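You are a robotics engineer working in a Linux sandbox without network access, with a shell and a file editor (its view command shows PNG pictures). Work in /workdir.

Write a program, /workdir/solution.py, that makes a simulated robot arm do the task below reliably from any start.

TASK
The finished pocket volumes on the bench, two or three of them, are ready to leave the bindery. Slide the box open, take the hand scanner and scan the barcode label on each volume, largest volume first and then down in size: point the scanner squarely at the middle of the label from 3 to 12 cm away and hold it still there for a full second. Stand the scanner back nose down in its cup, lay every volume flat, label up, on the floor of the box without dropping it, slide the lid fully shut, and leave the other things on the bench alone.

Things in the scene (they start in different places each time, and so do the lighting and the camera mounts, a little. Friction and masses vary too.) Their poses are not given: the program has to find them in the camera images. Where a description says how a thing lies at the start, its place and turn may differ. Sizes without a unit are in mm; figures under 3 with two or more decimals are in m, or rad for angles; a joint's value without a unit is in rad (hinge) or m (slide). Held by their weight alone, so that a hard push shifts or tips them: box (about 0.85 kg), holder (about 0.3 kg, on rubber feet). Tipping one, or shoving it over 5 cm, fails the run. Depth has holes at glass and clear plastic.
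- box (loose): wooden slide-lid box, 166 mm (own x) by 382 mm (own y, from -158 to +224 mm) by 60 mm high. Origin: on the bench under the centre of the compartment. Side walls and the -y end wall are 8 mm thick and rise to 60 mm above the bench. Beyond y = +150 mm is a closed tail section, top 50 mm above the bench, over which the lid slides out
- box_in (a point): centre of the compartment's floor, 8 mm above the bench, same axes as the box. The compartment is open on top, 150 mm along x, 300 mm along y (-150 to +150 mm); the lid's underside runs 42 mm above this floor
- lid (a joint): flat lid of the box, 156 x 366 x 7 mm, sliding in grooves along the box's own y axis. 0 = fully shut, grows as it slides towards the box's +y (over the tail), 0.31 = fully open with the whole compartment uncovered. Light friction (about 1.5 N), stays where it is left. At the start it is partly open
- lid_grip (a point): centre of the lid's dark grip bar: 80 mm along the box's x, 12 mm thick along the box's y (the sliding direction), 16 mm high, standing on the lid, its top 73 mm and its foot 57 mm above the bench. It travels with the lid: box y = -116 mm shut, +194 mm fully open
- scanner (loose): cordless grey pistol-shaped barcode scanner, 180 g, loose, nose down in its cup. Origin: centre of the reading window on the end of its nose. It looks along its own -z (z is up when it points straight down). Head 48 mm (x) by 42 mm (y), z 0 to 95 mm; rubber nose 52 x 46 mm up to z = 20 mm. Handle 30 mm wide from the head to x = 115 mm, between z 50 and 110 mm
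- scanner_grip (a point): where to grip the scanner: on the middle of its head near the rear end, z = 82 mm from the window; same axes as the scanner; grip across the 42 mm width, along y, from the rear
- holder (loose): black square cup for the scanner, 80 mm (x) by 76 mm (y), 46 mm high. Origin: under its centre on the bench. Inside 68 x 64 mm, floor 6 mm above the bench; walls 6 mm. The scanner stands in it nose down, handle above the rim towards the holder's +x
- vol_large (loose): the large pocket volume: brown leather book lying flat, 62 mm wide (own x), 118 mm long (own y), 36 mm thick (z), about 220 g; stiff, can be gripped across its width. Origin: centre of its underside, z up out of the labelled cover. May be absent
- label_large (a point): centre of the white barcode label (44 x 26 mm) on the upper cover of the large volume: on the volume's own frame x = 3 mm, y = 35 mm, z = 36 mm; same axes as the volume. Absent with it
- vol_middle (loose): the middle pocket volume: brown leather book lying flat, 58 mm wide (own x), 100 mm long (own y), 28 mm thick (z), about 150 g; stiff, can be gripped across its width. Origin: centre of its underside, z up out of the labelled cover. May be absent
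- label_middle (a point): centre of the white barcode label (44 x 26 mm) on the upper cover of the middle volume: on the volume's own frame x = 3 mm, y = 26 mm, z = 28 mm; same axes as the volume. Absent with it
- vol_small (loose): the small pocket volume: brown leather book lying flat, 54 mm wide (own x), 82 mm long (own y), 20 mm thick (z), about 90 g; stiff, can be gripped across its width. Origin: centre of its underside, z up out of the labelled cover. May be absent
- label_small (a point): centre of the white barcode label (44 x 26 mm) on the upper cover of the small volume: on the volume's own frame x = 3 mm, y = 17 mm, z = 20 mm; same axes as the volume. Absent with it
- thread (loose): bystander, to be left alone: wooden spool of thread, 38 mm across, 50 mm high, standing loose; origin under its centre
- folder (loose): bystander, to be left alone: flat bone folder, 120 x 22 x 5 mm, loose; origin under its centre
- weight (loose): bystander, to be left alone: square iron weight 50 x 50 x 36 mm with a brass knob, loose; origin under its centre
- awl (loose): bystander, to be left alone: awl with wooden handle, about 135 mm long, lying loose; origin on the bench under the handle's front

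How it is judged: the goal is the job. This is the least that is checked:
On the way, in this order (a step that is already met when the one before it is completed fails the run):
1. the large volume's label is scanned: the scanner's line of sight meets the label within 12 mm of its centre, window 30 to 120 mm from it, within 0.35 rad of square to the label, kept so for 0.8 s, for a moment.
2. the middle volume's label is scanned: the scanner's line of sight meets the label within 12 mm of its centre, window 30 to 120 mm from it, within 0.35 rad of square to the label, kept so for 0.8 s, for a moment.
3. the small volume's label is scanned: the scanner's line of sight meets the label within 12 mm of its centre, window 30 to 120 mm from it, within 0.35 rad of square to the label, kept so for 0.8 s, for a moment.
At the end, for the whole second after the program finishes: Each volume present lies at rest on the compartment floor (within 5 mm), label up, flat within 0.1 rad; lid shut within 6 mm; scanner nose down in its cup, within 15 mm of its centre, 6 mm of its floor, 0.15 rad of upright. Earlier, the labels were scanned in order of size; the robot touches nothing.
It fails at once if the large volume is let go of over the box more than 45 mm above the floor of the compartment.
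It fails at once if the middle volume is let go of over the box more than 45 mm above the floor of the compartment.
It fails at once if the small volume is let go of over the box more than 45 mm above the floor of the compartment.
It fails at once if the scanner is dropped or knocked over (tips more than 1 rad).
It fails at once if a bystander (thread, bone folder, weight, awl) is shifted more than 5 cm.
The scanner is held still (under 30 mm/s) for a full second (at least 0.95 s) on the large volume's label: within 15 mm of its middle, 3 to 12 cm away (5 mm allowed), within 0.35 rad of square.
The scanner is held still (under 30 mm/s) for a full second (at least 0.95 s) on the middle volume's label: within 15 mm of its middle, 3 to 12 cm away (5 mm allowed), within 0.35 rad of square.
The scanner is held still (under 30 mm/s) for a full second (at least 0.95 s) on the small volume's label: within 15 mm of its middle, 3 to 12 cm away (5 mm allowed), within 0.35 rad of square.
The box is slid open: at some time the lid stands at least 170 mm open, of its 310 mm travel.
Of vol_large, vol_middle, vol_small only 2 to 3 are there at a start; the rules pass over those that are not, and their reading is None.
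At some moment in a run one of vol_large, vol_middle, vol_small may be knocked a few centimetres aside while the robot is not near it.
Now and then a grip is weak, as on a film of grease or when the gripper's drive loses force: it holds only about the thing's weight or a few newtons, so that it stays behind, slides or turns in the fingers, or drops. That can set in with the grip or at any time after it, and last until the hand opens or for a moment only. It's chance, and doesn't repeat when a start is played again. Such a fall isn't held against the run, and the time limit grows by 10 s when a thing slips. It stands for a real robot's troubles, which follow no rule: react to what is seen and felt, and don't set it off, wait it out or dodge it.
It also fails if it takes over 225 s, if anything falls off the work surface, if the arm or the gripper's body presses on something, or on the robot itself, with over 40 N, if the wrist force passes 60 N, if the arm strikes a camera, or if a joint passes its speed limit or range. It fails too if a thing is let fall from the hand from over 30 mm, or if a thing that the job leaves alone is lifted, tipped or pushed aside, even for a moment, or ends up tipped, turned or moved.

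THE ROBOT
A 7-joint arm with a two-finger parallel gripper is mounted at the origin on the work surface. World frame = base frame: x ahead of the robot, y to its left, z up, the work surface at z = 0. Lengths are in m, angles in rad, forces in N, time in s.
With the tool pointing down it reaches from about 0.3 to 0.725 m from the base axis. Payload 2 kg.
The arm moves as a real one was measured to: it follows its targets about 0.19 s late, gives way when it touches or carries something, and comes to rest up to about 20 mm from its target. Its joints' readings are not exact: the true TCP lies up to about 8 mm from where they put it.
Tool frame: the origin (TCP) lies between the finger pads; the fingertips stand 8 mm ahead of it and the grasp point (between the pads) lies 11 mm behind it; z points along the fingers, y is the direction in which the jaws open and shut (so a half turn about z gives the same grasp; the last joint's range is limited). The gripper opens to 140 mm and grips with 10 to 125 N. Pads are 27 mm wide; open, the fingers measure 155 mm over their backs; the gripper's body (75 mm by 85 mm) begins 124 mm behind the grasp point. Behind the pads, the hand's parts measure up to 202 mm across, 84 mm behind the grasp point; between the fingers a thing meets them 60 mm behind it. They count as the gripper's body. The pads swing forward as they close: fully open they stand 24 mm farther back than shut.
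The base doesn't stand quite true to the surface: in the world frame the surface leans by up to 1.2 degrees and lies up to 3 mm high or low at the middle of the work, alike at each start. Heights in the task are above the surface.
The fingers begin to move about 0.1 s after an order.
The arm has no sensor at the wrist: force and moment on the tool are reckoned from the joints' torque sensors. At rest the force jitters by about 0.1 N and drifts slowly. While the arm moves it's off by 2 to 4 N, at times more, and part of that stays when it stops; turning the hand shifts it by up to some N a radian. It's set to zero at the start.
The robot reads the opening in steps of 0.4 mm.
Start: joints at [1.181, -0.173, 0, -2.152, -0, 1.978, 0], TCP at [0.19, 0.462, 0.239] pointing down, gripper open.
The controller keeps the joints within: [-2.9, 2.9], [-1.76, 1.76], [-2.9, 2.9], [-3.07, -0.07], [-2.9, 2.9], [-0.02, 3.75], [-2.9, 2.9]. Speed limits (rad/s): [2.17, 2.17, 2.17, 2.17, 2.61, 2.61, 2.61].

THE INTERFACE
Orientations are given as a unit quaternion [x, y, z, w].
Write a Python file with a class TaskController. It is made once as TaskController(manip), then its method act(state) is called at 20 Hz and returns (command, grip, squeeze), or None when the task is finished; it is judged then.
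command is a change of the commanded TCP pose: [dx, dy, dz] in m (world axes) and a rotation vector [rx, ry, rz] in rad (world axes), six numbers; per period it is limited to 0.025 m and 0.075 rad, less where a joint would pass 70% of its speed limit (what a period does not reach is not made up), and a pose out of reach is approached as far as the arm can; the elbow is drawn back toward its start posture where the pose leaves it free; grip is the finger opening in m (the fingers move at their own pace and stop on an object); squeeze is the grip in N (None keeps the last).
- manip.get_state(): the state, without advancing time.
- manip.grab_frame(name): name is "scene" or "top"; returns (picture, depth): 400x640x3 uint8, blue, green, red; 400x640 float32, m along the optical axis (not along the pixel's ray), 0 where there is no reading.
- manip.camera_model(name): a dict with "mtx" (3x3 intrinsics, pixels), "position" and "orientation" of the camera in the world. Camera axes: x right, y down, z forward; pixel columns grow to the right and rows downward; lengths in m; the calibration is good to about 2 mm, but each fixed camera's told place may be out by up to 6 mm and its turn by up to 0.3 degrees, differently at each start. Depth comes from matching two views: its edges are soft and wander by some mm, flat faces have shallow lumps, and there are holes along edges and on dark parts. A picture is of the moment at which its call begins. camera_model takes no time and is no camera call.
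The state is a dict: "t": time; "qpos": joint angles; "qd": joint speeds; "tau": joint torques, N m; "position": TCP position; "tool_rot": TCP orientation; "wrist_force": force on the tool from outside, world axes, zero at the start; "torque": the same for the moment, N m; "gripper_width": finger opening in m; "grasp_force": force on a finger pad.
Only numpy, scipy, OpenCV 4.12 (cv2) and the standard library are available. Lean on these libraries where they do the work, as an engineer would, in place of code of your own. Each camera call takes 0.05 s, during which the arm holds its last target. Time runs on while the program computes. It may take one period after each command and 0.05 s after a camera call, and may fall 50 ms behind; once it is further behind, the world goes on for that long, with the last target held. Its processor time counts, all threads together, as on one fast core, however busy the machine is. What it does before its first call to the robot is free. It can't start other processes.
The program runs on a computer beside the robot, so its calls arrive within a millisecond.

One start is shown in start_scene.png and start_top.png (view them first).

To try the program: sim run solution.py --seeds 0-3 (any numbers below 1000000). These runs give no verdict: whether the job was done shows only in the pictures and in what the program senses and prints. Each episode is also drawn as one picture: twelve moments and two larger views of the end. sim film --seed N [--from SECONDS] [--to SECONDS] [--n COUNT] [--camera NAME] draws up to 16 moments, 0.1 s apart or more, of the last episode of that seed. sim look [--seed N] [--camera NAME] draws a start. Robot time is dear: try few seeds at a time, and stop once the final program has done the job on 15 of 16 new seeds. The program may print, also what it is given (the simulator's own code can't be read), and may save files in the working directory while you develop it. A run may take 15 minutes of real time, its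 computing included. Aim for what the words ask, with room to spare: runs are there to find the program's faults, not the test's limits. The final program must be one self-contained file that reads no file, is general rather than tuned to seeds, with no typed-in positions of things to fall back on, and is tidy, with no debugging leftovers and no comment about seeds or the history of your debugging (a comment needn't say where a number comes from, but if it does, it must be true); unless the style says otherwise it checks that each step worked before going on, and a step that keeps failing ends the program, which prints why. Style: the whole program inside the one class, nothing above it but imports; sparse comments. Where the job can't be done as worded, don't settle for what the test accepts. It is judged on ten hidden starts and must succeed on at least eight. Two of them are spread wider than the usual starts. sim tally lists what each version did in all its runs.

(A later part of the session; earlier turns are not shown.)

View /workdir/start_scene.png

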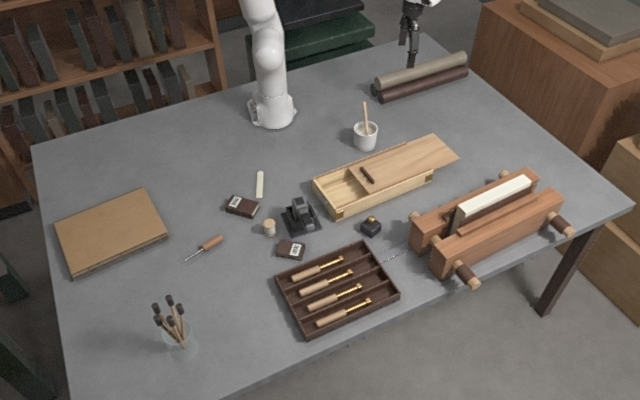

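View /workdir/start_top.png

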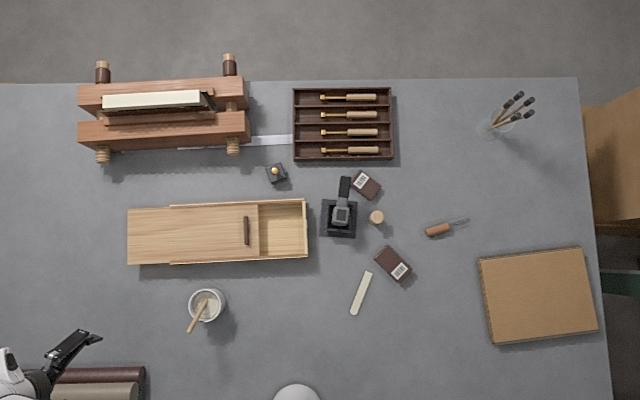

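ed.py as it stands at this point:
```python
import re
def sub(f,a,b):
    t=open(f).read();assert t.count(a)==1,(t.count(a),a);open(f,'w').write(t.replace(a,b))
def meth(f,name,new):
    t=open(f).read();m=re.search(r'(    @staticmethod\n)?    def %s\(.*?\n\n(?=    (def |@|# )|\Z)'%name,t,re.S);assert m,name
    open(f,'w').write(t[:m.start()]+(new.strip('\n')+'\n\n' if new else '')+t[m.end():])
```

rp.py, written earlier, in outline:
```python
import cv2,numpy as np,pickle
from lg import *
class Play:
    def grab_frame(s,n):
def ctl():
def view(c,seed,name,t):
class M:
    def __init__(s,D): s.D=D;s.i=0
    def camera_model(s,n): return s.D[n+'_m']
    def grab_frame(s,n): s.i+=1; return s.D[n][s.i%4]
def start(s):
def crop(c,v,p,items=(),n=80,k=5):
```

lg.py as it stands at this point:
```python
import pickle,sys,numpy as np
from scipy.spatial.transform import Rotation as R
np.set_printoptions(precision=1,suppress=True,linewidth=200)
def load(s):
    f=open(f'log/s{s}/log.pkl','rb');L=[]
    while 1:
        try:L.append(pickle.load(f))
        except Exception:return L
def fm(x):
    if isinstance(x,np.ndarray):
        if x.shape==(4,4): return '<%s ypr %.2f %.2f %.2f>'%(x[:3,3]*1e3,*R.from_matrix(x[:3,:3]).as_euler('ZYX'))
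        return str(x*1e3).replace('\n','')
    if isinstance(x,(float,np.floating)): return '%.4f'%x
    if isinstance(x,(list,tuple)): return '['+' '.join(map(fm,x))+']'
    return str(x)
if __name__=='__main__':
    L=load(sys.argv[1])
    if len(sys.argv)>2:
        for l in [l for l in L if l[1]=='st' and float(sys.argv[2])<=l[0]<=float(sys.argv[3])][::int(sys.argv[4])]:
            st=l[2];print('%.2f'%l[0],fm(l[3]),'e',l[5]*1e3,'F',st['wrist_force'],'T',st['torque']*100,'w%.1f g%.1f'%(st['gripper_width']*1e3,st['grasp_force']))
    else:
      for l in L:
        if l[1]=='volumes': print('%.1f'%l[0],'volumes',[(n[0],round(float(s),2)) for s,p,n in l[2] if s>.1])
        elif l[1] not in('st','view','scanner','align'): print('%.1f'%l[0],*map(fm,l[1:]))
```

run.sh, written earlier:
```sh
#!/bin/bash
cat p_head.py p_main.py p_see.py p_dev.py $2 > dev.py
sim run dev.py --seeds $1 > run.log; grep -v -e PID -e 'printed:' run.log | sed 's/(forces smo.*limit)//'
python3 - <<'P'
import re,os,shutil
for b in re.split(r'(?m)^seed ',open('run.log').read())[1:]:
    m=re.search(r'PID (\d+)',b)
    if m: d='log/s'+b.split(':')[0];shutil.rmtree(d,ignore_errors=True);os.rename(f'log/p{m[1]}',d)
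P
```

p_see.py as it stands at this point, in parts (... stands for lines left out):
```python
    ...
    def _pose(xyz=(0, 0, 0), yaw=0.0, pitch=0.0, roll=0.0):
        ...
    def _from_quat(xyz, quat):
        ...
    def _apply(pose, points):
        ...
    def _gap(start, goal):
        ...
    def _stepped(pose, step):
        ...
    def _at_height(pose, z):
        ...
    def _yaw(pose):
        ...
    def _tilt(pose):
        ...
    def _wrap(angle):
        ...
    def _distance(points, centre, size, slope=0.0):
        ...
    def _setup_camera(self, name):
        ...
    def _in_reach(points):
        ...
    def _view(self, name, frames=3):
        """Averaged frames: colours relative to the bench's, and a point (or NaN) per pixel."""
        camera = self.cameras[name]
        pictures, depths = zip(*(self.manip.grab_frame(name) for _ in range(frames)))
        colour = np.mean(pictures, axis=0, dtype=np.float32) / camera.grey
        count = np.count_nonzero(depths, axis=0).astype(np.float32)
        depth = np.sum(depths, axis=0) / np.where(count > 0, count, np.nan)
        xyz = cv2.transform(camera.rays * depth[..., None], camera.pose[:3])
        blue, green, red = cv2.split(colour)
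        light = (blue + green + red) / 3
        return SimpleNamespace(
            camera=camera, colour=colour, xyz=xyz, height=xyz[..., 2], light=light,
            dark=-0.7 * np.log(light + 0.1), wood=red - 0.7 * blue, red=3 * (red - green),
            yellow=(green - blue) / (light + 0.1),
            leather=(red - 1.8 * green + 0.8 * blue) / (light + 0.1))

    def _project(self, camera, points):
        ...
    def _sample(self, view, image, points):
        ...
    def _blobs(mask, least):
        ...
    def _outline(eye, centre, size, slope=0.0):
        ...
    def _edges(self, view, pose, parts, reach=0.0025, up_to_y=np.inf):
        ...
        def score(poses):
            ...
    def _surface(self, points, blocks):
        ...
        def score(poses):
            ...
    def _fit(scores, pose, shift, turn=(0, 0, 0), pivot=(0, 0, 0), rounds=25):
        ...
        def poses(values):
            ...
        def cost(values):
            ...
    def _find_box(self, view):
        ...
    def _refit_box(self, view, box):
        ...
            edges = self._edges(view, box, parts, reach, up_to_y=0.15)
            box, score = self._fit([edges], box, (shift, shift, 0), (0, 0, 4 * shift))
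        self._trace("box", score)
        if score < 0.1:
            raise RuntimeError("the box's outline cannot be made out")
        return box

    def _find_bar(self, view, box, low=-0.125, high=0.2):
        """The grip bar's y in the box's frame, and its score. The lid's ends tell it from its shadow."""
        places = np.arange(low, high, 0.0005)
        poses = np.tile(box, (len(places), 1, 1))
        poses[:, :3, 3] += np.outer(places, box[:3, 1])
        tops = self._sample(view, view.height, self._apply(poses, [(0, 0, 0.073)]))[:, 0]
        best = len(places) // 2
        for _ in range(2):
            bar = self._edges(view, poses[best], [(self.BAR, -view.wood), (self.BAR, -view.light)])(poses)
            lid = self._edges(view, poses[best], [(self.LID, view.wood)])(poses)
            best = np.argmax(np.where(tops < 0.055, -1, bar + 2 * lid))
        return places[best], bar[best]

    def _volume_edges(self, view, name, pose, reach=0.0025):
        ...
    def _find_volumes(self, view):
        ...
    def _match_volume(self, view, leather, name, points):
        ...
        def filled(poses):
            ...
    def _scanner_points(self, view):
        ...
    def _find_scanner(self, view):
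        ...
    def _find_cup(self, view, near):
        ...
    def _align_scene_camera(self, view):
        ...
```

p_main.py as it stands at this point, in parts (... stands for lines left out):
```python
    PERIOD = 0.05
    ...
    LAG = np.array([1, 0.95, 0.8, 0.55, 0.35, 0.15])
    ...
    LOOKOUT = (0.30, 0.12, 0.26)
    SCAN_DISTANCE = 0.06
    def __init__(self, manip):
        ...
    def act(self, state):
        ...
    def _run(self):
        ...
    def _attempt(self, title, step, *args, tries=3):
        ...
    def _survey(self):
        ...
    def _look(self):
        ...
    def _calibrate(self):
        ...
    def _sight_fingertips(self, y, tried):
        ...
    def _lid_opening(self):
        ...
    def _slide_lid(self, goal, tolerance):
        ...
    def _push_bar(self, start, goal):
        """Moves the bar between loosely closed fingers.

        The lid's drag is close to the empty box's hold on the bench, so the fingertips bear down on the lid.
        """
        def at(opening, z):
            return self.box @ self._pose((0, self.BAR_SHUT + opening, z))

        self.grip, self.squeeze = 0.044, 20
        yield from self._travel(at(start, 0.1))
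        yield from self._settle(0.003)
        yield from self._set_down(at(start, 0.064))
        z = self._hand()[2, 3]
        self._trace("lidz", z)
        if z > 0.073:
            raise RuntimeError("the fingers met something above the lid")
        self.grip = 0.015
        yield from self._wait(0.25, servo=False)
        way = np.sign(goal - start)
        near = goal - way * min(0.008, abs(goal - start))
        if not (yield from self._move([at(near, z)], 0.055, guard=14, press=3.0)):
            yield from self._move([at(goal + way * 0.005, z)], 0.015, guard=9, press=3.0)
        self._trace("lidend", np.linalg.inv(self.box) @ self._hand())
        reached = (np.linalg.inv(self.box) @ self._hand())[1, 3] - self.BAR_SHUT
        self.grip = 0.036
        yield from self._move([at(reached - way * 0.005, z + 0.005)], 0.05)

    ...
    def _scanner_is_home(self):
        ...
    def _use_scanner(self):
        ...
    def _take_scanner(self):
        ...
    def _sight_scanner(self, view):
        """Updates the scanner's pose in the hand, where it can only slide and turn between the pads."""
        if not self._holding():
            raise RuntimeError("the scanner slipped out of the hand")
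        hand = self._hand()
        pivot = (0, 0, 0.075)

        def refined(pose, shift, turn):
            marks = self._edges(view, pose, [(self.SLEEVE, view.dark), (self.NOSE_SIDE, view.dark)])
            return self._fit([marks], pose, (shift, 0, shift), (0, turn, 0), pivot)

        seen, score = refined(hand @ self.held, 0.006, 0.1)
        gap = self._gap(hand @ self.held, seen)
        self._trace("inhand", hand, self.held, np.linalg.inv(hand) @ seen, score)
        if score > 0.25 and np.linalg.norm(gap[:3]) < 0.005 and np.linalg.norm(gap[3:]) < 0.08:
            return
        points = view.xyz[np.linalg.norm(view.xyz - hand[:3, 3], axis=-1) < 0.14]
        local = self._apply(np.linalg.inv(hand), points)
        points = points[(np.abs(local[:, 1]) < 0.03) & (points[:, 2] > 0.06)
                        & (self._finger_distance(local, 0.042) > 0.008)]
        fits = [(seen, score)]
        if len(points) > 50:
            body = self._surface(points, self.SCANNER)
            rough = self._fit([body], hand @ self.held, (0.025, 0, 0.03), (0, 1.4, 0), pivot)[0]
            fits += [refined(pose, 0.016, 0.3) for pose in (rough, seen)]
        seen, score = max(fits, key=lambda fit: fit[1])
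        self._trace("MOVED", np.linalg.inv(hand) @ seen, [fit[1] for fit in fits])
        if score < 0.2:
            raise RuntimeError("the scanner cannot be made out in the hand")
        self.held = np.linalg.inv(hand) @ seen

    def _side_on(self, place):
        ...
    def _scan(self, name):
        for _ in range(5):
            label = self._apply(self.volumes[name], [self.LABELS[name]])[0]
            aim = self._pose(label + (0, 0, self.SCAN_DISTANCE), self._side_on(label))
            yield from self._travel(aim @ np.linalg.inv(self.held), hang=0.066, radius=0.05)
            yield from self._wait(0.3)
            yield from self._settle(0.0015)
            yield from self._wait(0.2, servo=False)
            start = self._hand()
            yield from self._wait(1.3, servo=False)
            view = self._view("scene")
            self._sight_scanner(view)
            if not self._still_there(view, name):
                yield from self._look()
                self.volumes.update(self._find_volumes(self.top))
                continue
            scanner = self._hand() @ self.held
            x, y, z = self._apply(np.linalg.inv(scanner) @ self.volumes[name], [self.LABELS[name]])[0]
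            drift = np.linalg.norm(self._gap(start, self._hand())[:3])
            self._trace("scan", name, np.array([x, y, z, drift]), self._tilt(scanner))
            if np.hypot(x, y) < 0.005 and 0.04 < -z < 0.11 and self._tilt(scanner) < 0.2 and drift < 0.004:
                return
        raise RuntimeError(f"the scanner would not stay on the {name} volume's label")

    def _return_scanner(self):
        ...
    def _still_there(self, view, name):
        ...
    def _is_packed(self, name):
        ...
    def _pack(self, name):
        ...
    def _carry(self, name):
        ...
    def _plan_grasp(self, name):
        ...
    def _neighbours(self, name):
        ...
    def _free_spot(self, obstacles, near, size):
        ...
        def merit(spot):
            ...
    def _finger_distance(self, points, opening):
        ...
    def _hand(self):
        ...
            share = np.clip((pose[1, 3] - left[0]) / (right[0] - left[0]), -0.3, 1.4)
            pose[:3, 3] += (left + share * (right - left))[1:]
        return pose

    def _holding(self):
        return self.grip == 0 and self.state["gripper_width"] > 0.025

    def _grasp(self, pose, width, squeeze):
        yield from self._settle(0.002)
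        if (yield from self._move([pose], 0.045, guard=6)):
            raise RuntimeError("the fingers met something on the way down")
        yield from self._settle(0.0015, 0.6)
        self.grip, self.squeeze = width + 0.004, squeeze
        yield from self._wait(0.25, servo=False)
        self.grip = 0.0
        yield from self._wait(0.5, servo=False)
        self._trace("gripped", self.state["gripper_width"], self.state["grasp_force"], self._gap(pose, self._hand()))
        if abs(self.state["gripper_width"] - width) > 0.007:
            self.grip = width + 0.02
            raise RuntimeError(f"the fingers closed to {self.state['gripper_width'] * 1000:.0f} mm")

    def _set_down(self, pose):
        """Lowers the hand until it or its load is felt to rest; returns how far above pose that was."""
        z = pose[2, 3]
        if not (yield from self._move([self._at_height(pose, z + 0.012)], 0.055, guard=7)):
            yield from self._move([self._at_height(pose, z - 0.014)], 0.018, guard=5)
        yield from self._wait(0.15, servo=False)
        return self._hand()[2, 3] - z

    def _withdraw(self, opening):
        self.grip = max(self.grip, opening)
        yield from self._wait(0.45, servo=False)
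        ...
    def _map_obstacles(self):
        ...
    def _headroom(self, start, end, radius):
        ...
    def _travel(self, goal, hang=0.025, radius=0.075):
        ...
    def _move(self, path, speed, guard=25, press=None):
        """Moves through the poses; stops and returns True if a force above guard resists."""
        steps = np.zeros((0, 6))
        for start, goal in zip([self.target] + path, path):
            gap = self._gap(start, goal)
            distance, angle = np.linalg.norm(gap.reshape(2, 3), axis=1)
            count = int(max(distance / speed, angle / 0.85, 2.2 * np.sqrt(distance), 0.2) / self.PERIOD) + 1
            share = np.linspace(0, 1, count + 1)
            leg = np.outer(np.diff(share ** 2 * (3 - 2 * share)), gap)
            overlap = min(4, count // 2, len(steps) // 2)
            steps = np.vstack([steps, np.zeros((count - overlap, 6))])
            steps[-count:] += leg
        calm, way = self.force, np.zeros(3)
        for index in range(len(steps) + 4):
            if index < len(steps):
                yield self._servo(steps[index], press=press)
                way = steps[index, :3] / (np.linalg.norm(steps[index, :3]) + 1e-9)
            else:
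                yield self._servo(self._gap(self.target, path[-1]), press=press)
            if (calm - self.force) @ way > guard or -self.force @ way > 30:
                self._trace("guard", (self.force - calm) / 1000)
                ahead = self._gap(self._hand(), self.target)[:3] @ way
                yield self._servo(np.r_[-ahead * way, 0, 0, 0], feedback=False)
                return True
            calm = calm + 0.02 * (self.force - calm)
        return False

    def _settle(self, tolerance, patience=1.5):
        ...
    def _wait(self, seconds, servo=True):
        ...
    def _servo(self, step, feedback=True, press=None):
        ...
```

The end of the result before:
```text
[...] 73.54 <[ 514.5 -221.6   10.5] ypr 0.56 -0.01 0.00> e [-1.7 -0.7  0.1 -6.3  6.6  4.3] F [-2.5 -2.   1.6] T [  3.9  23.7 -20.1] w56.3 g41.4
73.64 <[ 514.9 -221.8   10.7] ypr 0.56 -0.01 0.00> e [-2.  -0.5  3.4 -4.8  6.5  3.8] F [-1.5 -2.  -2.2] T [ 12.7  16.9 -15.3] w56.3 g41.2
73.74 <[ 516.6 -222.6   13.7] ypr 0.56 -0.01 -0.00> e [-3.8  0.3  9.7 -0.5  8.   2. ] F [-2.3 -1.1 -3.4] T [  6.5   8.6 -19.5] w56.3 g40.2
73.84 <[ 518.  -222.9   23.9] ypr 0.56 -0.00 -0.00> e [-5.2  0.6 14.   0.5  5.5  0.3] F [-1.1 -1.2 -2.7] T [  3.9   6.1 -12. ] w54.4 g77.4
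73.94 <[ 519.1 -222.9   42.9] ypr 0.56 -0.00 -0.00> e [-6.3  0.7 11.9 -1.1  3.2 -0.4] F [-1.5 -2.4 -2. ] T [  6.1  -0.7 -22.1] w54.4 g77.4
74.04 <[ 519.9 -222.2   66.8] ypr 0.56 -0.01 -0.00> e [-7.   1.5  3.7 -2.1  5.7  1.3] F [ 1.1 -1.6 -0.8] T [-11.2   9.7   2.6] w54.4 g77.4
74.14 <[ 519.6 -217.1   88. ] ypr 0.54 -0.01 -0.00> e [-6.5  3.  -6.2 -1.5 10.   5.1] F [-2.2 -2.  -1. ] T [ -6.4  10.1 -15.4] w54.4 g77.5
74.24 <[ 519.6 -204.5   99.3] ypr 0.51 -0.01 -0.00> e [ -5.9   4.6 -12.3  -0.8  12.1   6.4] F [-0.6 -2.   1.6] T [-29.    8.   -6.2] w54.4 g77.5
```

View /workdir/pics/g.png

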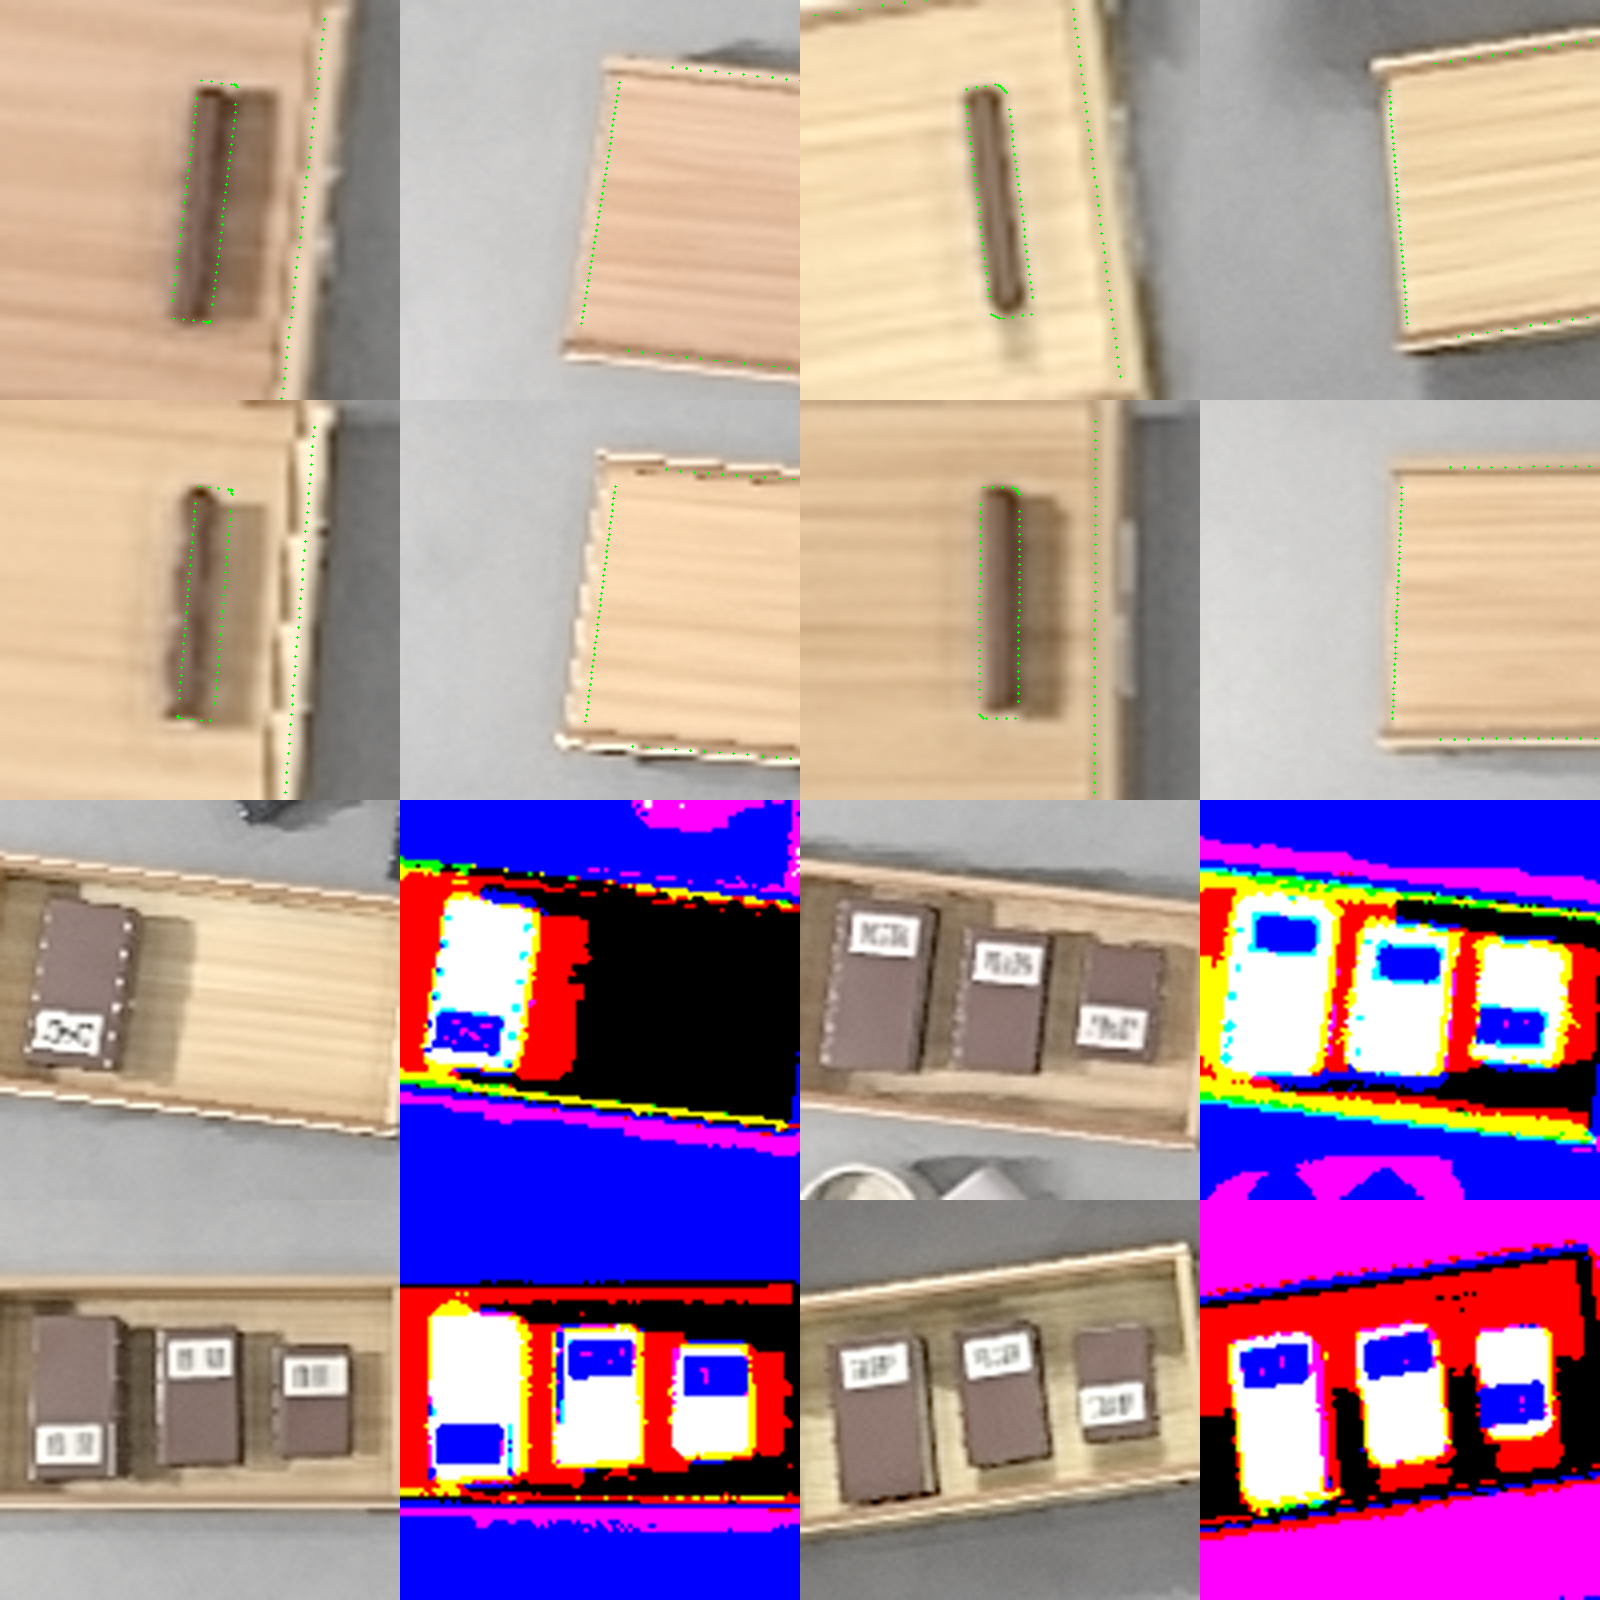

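```bash
cd /workdir; python3 - <<'E'
from ed import *
sub('p_see.py','low=-0.125','low=-0.118')
sub('p_see.py',"The lid's ends tell it","The lid's edge tells it")
sub('p_see.py','[(self.LID, view.wood)])','[(self.LID, view.wood)], up_to_y=-0.03)')
sub('p_see.py','bar + 2 * lid','bar + 0.7 * lid')
sub('p_see.py','''wood=red - 0.7 * blue, red=3 * (red - green),
            yellow=(green - blue) / (light + 0.1),
            leather=(red - 1.8 * green + 0.8 * blue) / (light + 0.1))''','''wood=red - 0.7 * blue, maroon=4 * maroon,
            yellow=(green - blue) / (light + 0.1), leather=maroon / (light + 0.1))''')
sub('p_see.py','''red) / 3
''','''red) / 3
        maroon = red - 1.8 * green + 0.8 * blue
''')
sub('p_see.py','view.red)','view.maroon)')
sub('p_main.py','''at(goal + way * 0.005, z)], 0.015, guard=9, press=3.0)
''','''at(goal + way * 0.004, z)], 0.012, guard=9, press=3.0)
''')
sub('p_main.py','''        reached = (np.linalg.inv(self.box) @ self._hand())[1, 3] - self.BAR_SHUT
        self.grip = 0.036
        yield from self._move([at(reached - way * 0.005, z + 0.005)], 0.05)
''','''        reached = (np.linalg.inv(self.box) @ self._hand())[1, 3] - self.BAR_SHUT
        yield from self._move([at(reached, z + 0.006)], 0.03)
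''')
sub('p_main.py','way = np.sign(goal - start)','way = 1 if goal > 0 else -1')
sub('p_main.py','2.2 * np.sqrt','2.6 * np.sqrt')
sub('p_main.py','''        if score > 0.25 and np.linalg.norm(gap[:3]) < 0.005 and np.linalg.norm(gap[3:]) < 0.08:
''','''        if score > 0.25 and abs(aside) < 0.0065 and abs(change[2, 3]) < 0.008 and self._tilt(change) < 0.1:
''')
sub('p_main.py','''        gap = self._gap(hand @ self.held, seen)
''','''        change = np.linalg.inv(hand @ self.held) @ seen
        aside = change[0, 3] - self.SCAN_DISTANCE * change[0, 2]
''')
sub('p_main.py','np.hypot(x, y) < 0.005','np.hypot(x, y) < 0.004')
meth('p_main.py','_grasp','''
    def _grasp(self, pose, width, squeeze):
        yield from self._settle(0.002)
        if (yield from self._move([pose], 0.045, guard=6)):
            raise RuntimeError("the fingers met something on the way down")
        yield from self._settle(0.0015, 0.6)
        opening, self.squeeze = self.grip, squeeze
        for _ in range(3):
            self.grip = width + 0.004
            yield from self._wait(0.25, servo=False)
            self.grip = 0.0
            yield from self._wait(0.5, servo=False)
            closed, force = self.state["gripper_width"], self.state["grasp_force"]
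            self._trace("gripped", closed, force, self._gap(pose, self._hand()))
            if abs(closed - width) < 0.008 and force > 0.7 * squeeze:
                return
            self.grip = opening
            yield from self._wait(0.4, servo=False)
        raise RuntimeError(f"the fingers closed to {closed * 1000:.0f} mm with {force:.0f} N")
''')
E
cat > t4.py <<'E'
from rp import *
c=ctl()
for s in range(4):
  for l in [l for l in load(s) if l[1]=='lid'][1:]:
    v=view(c,s,'top',l[0]);b,sc=c._find_bar(v,l[2]);print(s,round(l[0]),fm(l[3]),fm(b+.116),fm(sc))
for s,t in((2,64.5),(0,105),(3,105),(1,118)):
    v=view(c,s,'top',t);c._trace=lambda a,m:print([(n[0],round(float(s),2)) for s,p,n in m if s>.05]);c._find_volumes(v)
for s in range(16):
    c=start(s);print(s,fm(c._find_bar(c.top,c.box)),fm(c.box),end='');c._trace=lambda a,m:print([(n[0],round(float(s),2)) for s,p,n in m if s>.05]);c._find_volumes(c.top)
E
python3 t4.py
cat > x2.py <<'E'
Dev=TaskController
class TaskController(Dev):
    t0=None;over=False
    def act(s,st):
        r=Dev.act(s,st)
        if r is None or s.over: return r
        if s.t0 is None and hasattr(s,'held'):
            s.t0=st['t'];s.mode=MODES[min(MODES,key=lambda y:abs(y-s.cup[1,3]*1e3))];print('inject',s.mode,s.t0)
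        if s.t0 and st['t']>s.t0+s.mode[0]:
            if r[1]>0 or st['t']>s.t0+s.mode[0]+s.mode[1]: s.over=True
            else: return r[0],s.mode[2],10
        return r
MODES={-17:(3,60,.0412),-173:(3,.4,.0418),-136:(4,.5,.05),-7:(0.1,1.2,.0418)}
E
./run.sh 4-7 x2.py;  for s in 4 5 6 7; do python3 lg.py $s | grep -v -e volumes -e tips -e ' box' | head -32; done
```

```text
0 20 0.2930 0.2930 0.3858
0 105 0.2935 0.2930 0.4027
0 119 -0.0070 -0.0020 0.2838
0 119 -0.0070 -0.0020 0.2842
0 127 0.0060 0.0060 0.2704
0 127 0.0060 0.0065 0.2482
0 136 -0.0065 -0.0020 0.2477
1 22 0.2925 0.2925 0.5032
1 118 0.2925 0.2925 0.5014
1 133 0.0015 0.0015 0.5182
2 20 0.2940 0.2935 0.4355
2 94 0.2945 0.2940 0.4489
2 108 -0.0045 -0.0020 0.2385
2 108 -0.0045 -0.0020 0.2391
2 117 0.0060 0.0065 0.2409
2 117 0.0060 0.0060 0.2636
2 125 0.0060 -0.0020 0.1598
3 23 0.2925 0.2925 0.3413
3 105 0.2925 0.2925 0.3371
3 120 -0.0005 -0.0005 0.3200
[('l', 0.38), ('m', 0.26), ('s', 0.26), ('l', 0.26), ('m', 0.41), ('s', 0.27), ('m', 0.24), ('s', 0.41)]
[('m', 0.29), ('s', 0.4), ('l', 0.36), ('m', 0.27), ('s', 0.25), ('l', 0.33), ('m', 0.4), ('s', 0.29)]
[('l', 0.34), ('m', 0.23), ('s', 0.12), ('l', 0.29), ('m', 0.35), ('s', 0.25), ('m', 0.3), ('s', 0.39)]
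[('m', 0.34), ('s', 0.47), ('l', 0.39), ('m', 0.46), ('s', 0.33), ('l', 0.45), ('m', 0.36), ('s', 0.33)]
0 [0.0290 0.3559] <[457.3 164.3   0. ] ypr -0.13 0.00 0.00>[('l', 0.41), ('m', 0.27), ('s', 0.27), ('l', 0.28), ('m', 0.4), ('s', 0.27), ('m', 0.14), ('s', 0.4)]
1 [-0.0420 0.5091] <[553.1 295.8   0. ] ypr 0.10 0.00 0.00>[('m', 0.21), ('s', 0.4), ('l', 0.23), ('m', 0.39), ('s', 0.25), ('l', 0.39), ('m', 0.26), ('s', 0.25)]
2 [0.0015 0.3817] <[508.3 120.8   0. ] ypr -0.11 0.00 0.00>[('l', 0.39), ('m', 0.27), ('s', 0.25), ('l', 0.26), ('m', 0.4), ('s', 0.27), ('m', 0.22), ('s', 0.41)]
3 [-0.0725 0.3090] <[565.3 185.8   0. ] ypr 0.02 0.00 0.00>[('l', 0.23), ('m', 0.38), ('s', 0.25), ('l', 0.38), ('m', 0.26), ('s', 0.23), ('m', 0.1), ('s', 0.35)]
4 [-0.0005 0.3021] <[559.7 271.5   0. ] ypr -0.10 0.00 0.00>[('l', 0.18), ('m', 0.37), ('s', 0.27), ('m', 0.12), ('s', 0.4)]
5 [-0.0770 0.3398] <[469.6 180.6   0. ] ypr -0.06 0.00 0.00>[('l', 0.17), ('m', 0.4), ('s', 0.28), ('l', 0.37), ('m', 0.26), ('s', 0.23), ('m', 0.12), ('s', 0.39)]
6 [0.0530 0.3820] <[493.6 267.7   0. ] ypr -0.03 0.00 0.00>[('l', 0.35), ('m', 0.24), ('s', 0.23), ('l', 0.26), ('m', 0.34), ('s', 0.23)]
7 [-0.0440 0.4167] <[506.6 327.7   0. ] ypr -0.06 0.00 0.00>[('l', 0.41), ('m', 0.28), ('s', 0.25), ('l', 0.24), ('m', 0.4), ('s', 0.25), ('m', 0.18), ('s', 0.38)]
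8 [0.0360 0.4530] <[541.  251.8   0. ] ypr 0.06 0.00 0.00>[('m', 0.2), ('s', 0.4), ('l', 0.41), ('m', 0.28), ('s', 0.26), ('l', 0.22), ('m', 0.38), ('s', 0.25)]
9 [-0.0745 0.3885] <[556.1 261.    0. ] ypr 0.07 0.00 0.00>[('m', 0.14), ('s', 0.4), ('l', 0.21), ('m', 0.4), ('s', 0.28)]
10 [-0.0135 0.3385] <[493.1 188.3   0. ] ypr -0.09 0.00 0.00>[('l', 0.36), ('m', 0.24), ('s', 0.22), ('l', 0.19), ('m', 0.35), ('s', 0.24), ('m', 0.18), ('s', 0.36)]
11 [-0.0100 0.3405] <[594.  283.3   0. ] ypr 0.06 0.00 0.00>[('l', 0.38), ('m', 0.26), ('s', 0.25), ('m', 0.15), ('s', 0.4)]
12 [-0.0360 0.3404] <[466.6 267.    0. ] ypr -0.08 0.00 0.00>[('l', 0.4), ('m', 0.27), ('s', 0.26), ('m', 0.15), ('s', 0.41), ('l', 0.26), ('m', 0.41), ('s', 0.27)]
13 [0.0425 0.3352] <[604.4 287.1   0. ] ypr -0.05 0.00 0.00>[('l', 0.37), ('m', 0.26), ('s', 0.26), ('l', 0.22), ('m', 0.38), ('s', 0.26), ('m', 0.12), ('s', 0.38)]
14 [0.0035 0.3743] <[479.8 269.    0. ] ypr 0.09 0.00 0.00>[('l', 0.26), ('m', 0.39), ('s', 0.26), ('l', 0.39), ('m', 0.26), ('s', 0.26), ('m', 0.19), ('s', 0.4)]
15 [-0.0060 0.3633] <[500.3 266.2   0. ] ypr -0.11 0.00 0.00>[('l', 0.38), ('m', 0.27), ('s', 0.27), ('m', 0.13), ('s', 0.41)]
seed 4: ran (97.77 s, 2.52 s of it while the program computed)
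  peaks : {'wrist_N': 10.41, 'joint_speed': 0.65}
    inject (3, 60, 0.0412) 27.0333
    Done: volumes scanned and packed, scanner in its cup, lid shut.
seed 5: ran (114.12 s, 3.47 s of it while the program computed)
  peaks : {'wrist_N': 12.31, 'joint_speed': 0.7}
    inject (0.1, 1.2, 0.0418) 28.0
    Done: volumes scanned and packed, scanner in its cup, lid shut.
seed 6: ran (96.37 s, 2.38 s of it while the program computed)
  peaks : {'wrist_N': 9.84, 'joint_speed': 0.7}
    inject (3, 0.4, 0.0418) 26.1833
    Done: volumes scanned and packed, scanner in its cup, lid shut.
seed 7: ran (44.32 s, 0.92 s of it while the program computed)
  peaks : {'wrist_N': 8.69, 'joint_speed': 0.63}
    inject (4, 0.5, 0.05) 27.8667
    37.6 s: a try to scan the labels failed: the scanner slipped out of the hand
    38.7 s: a try to scan the labels failed: the scanner was not found
    39.7 s: a try to scan the labels failed: the scanner was not found
    40.8 s: a try to scan the labels failed: the scanner was not found
    41.8 s: a try to scan the labels failed: the scanner was not found
    42.9 s: a try to scan the labels failed: the scanner was not found
    Stopped: could not scan the labels: the scanner was not found
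seed 4 drawn, picture: /workdir/pics/film_32_4.png
seed 5 drawn, picture: /workdir/pics/film_32_5.png
seed 6 drawn, picture: /workdir/pics/film_32_6.png
seed 7 drawn, picture: /workdir/pics/film_32_7.png
4 run
8.3 offsets [[ 280.2   -5.1    7.8    5.6] [-140.6   -5.     8.6   -2.3]]
8.3 lid <[559.8 271.5   0. ] ypr -0.10 0.00 0.00> 0.1155 0.3017
13.3 guard [-1.1 -0.2  5.7]
13.5 lidz 0.0685
18.4 lidend <[  1.  188.3  72.2] ypr 0.00 -0.00 -0.00>
21.8 lid <[561.7 271.6   0. ] ypr -0.09 0.00 0.00> 0.3085 0.3077
21.8 home <[535.9 -11.7   6. ] ypr 0.24 0.00 0.00> <[537.  -15.6   0. ] ypr 0.26 0.00 0.00>
27.0 gripped 0.0402 69.5239 [ 1.   0.6  0.7  3.6 -2.9 -2.6]
32.9 inhand <[ 597.4 -318.4  153.8] ypr 1.24 -0.01 -0.00> <[ -7.3  -0.  -66.7] ypr 0.00 0.00 0.00> <[ -8.2   0.  -65.8] ypr 0.00 -0.03 -0.00> 0.3916
32.9 there middle [-0.7  0.3 -4.1] 0.3132
32.9 scan middle [ -1.6  -0.6 -59.    0.5] 0.0045
36.8 inhand <[ 423.1 -368.8  145.4] ypr 1.30 -0.00 -0.01> <[ -7.3  -0.  -66.7] ypr 0.00 0.00 0.00> <[-10.6   0.  -65.9] ypr 0.00 -0.02 -0.00> 0.3761
36.8 there small [-0.5  0.1  9.7] 0.2857
36.8 scan small [  1.3   2.6 -58.7   0.7] 0.0059
42.3 guard [-1.2 -0.2  5. ]
42.5 cupdown -0.0005
45.2 home <[538.7 -16.    6. ] ypr 0.26 0.00 0.00> <[537.1 -15.8   0. ] ypr 0.26 0.00 0.00>
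45.2 grasp middle 0.0200 <[ 0.   0.  10.1] ypr 1.57 0.00 0.00> 0.0790
49.5 there middle [  0.2   0.5 -20.9] 0.2916
52.2 gripped 0.0571 19.4508 [ 0.9 -0.5  0.6 -1.6 -2.9  0.1]
53.4 gripped 0.0575 10.0733 [ 1.5 -0.7  0.9 -2.1 -3.8  0.1]
54.5 gripped 0.0544 73.7996 [ 2.1 -1.   1.1 -2.5 -4.9 -0. ]
61.4 guard [-2.7 -0.4  6.3]
61.6 down middle 0.0122
64.3 packed middle <[-0.4 56.4  7.9] ypr -1.53 0.00 0.00> [-1.  -2.1 -2.9 -4.8] False
64.3 grasp small 0.0508 <[ 0.   0.  10.6] ypr 1.57 0.00 0.00> 0.0750
68.8 there small [ 0.4 -0.2 17.6] 0.2189
71.5 gripped 0.0500 71.8850 [ 1.6 -0.2  0.8  1.6 -5.8 -2.4]
78.2 guard [ 0.1 -1.8  5.4]
78.4 down small 0.0102
81.1 packed small <[  1.  -54.    6.9] ypr -1.51 0.00 0.00> [-3.3 -2.4 -5.9  1. ] False
81.1 home <[538.7 -15.9   6. ] ypr 0.26 0.00 0.00> <[537.2 -15.8   0. ] ypr 0.26 0.00 0.00>
8.2 offsets [[ 280.4   -5.4    5.1    1.4] [-140.4   -3.9    5.2   -4.1]]
8.2 lid <[469.5 180.7   0. ] ypr -0.06 0.00 0.00> 0.0390 0.3376
12.6 guard [-1.6 -1.1  5.5]
12.8 lidz 0.0649
19.2 lidend <[ -0.6 187.5  69.9] ypr 0.00 0.00 -0.00>
22.2 lid <[470.8 180.8   0. ] ypr -0.05 0.00 0.00> 0.3025 0.4357
22.2 home <[617.6  -5.8   6. ] ypr -0.35 0.00 0.00> <[614.5  -7.    0. ] ypr -0.32 0.00 0.00>
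28.0 gripped 0.0398 69.4586 [ 0.6 -0.4  0.8 -0.1 -2.1  0.4]
34.8 inhand <[ 506.4 -359.3  162.2] ypr 1.25 -0.00 -0.00> <[ -6.9   0.  -66.8] ypr 0.00 0.00 0.00> <[ -6.8   0.  -68.6] ypr -0.00 -0.04 0.00> 0.4950
34.8 there large [ 1.1  0.2 -5.5] 0.2639
34.8 scan large [ -0.4  -0.5 -59.3   0.4] 0.0019
38.9 inhand <[ 512.6 -190.1  154.2] ypr 1.09 0.00 -0.00> <[ -6.9   0.  -66.8] ypr 0.00 0.00 0.00> <[ -6.2  -0.  -66.7] ypr 0.00 -0.03 -0.00> 0.4598
38.9 there middle [ 0.1  0.3 19.6] 0.3286
38.9 scan middle [  1.2   1.8 -59.4   0.4] 0.0052
42.5 inhand <[445.2 -29.9 146.1] ypr 0.98 -0.02 0.00> <[ -6.9   0.  -66.8] ypr 0.00 0.00 0.00> <[ -7.7   0.  -67. ] ypr 0.00 -0.03 0.00> 0.3744
42.5 there small [-0.8 -0.1 56.1] 0.3257
42.5 scan small [ -5.7  -0.5 -59.1   2.9] 0.0147
45.3 inhand <[443.8 -33.  146.5] ypr 0.99 -0.00 0.00> <[ -6.9   0.  -66.8] ypr 0.00 0.00 0.00> <[ -7.7   0.  -66.5] ypr 0.00 -0.02 0.00> 0.3783
45.3 there small [-0.8  0.  52.8] 0.3283
45.3 scan small [ -0.5   0.4 -59.7   0.1] 0.0007
51.0 guard [-1.9  0.3  5.8]
51.2 cupdown -0.0001
54.0 home <[616.8  -8.    6. ] ypr -0.32 0.00 0.00> <[614.5  -7.    0. ] ypr -0.32 0.00 0.00>
54.0 grasp large 0.0111 <[ 0.  10.8  9.6] ypr -1.57 0.00 0.00> 0.0830
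58.1 there large [  3.4  -1.4 -19.8] 0.1512
60.8 gripped 0.0595 72.4679 [ 0.7 -0.3  0.3 -1.7 -1.8  0.2]
66.8 guard [-2.3 -1.4  6.2]
67.0 down large 0.0087
69.6 packed large <[ 5.9 81.8  7.6] ypr 1.59 0.00 0.00> [-1.3 -0.1  1.7  0.9] False
69.6 grasp middle 0.0316 <[ 0.   0.  10.1] ypr -1.57 0.00 0.00> 0.0790
73.7 there middle [ 0.2  0.6 29. ] 0.3158
76.4 gripped 0.0548 74.6378 [ 1.2  0.6  0.6  1.9 -3.6 -1.4]
8.2 offsets [[ 199.2   -6.1    4.9    2.7] [-240.2   -2.1    4.1    0.3]]
8.2 lid <[494.  267.5   0. ] ypr -0.03 0.00 0.00> 0.1695 0.3735
13.0 guard [-2.5  0.1 10.4]
13.2 lidz 0.0669
17.2 lidend <[  0.6 187.6  68.1] ypr 0.00 -0.00 -0.00>
20.3 lid <[494.1 269.1   0. ] ypr -0.02 0.00 0.00> 0.3030 0.3997
20.3 home <[ 626.3 -177.     6. ] ypr 0.06 0.00 0.00> <[ 628.1 -174.1    0. ] ypr 0.12 0.00 0.00>
26.2 gripped 0.0402 69.9650 [ 0.7 -0.1  0.5 -1.2 -2.2 -0.3]
31.8 inhand <[ 476.  -107.4  162.6] ypr 1.04 -0.00 -0.00> <[ -6.9   0.  -66.5] ypr 0.00 0.00 0.00> <[ -8.2  -0.  -66.9] ypr -0.00 -0.00 -0.00> 0.3404
31.8 there large [ -1.8  10.7 -14. ] 0.0721
38.1 inhand <[489.2 -48.9 162.6] ypr 0.99 0.00 -0.00> <[ -6.9   0.  -66.5] ypr 0.00 0.00 0.00> <[ -8.3   0.  -67.2] ypr -0.00 0.00 0.00> 0.3227
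38.1 there large [-1.2 -0.4 -5.5] 0.2997
38.1 scan large [  1.2   0.7 -60.1   0.9] 0.0040
42.9 inhand <[ 376.3 -343.6  154.7] ypr 1.26 -0.01 0.00> <[ -6.9   0.  -66.5] ypr 0.00 0.00 0.00> <[ -9.9   0.  -69.2] ypr 0.00 0.00 -0.00> 0.4454
42.9 there middle [ 0.4  0.7 10.2] 0.2830
42.9 scan middle [ -1.4  -0.5 -60.1   0.5] 0.0039
48.0 guard [-0.4  1.8 15.8]
48.2 cupdown 0.0000
51.0 home <[ 629.5 -174.4    6. ] ypr 0.09 0.00 0.00> <[ 628.6 -174.2    0. ] ypr 0.12 0.00 0.00>
51.0 grasp large 0.0612 <[0.  0.  9.6] ypr 1.57 0.00 0.00> 0.0830
54.0 there large [-1.2 -0.3 -5.5] 0.2794
56.7 gripped 0.0599 73.5858 [ 1.3  0.4  0.1  3.2 -3.4 -1.8]
62.5 guard [-2.1 -1.1  5. ]
62.7 down large 0.0100
65.4 packed large <[ 4.9 54.9  8.9] ypr -1.54 0.00 0.00> [-2.5 -1.  -1.7  1.2] False
65.4 grasp middle 0.0405 <[ 0.   0.  10.1] ypr 1.57 0.00 0.00> 0.0790
69.3 there middle [  2.1   0.8 -36.6] 0.2652
72.0 gripped 0.0552 73.3657 [ 1.8  0.1  0.4  2.3 -5.9 -0.8]
77.3 guard [ 0.9 -0.6  5.3]
77.5 down middle 0.0034
80.1 packed middle <[  0.3 -56.6   7.2] ypr -1.56 0.00 0.00> [-2.9 -6.2 -0.5 -0.9] False
80.1 home <[ 629.5 -174.4    6. ] ypr 0.09 0.00 0.00> <[ 628.6 -174.2    0. ] ypr 0.13 0.00 0.00>
8.1 offsets [[ 179.1   -5.3    5.9    0.6] [-120.3   -2.5    4.7    0.4]]
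8.1 lid <[506.6 327.6   0. ] ypr -0.06 0.00 0.00> 0.0725 0.4116
12.8 guard [0.2 1.6 5.7]
13.0 lidz 0.0594
18.6 lidend <[  0.6 188.4  60.5] ypr 0.00 -0.00 -0.00>
22.1 lid <[506.1 329.1   0. ] ypr -0.05 0.00 0.00> 0.3020 0.4345
22.1 home <[ 664.2 -136.7    6. ] ypr 0.16 0.00 0.00> <[ 663.9 -136.3    0. ] ypr 0.20 0.00 0.00>
27.9 gripped 0.0398 70.2899 [ 0.7  0.1  0.6 -1.2 -2.2 -0.4]
37.6 home None <[ 664.4 -136.     0. ] ypr 0.20 0.00 0.00>
38.7 home None <[ 664.4 -136.2    0. ] ypr 0.20 0.00 0.00>
39.7 home None <[ 664.4 -136.2    0. ] ypr 0.20 0.00 0.00>
40.8 home None <[ 664.5 -136.2    0. ] ypr 0.20 0.00 0.00>
41.8 home None <[ 664.4 -136.2    0. ] ypr 0.20 0.00 0.00>
```

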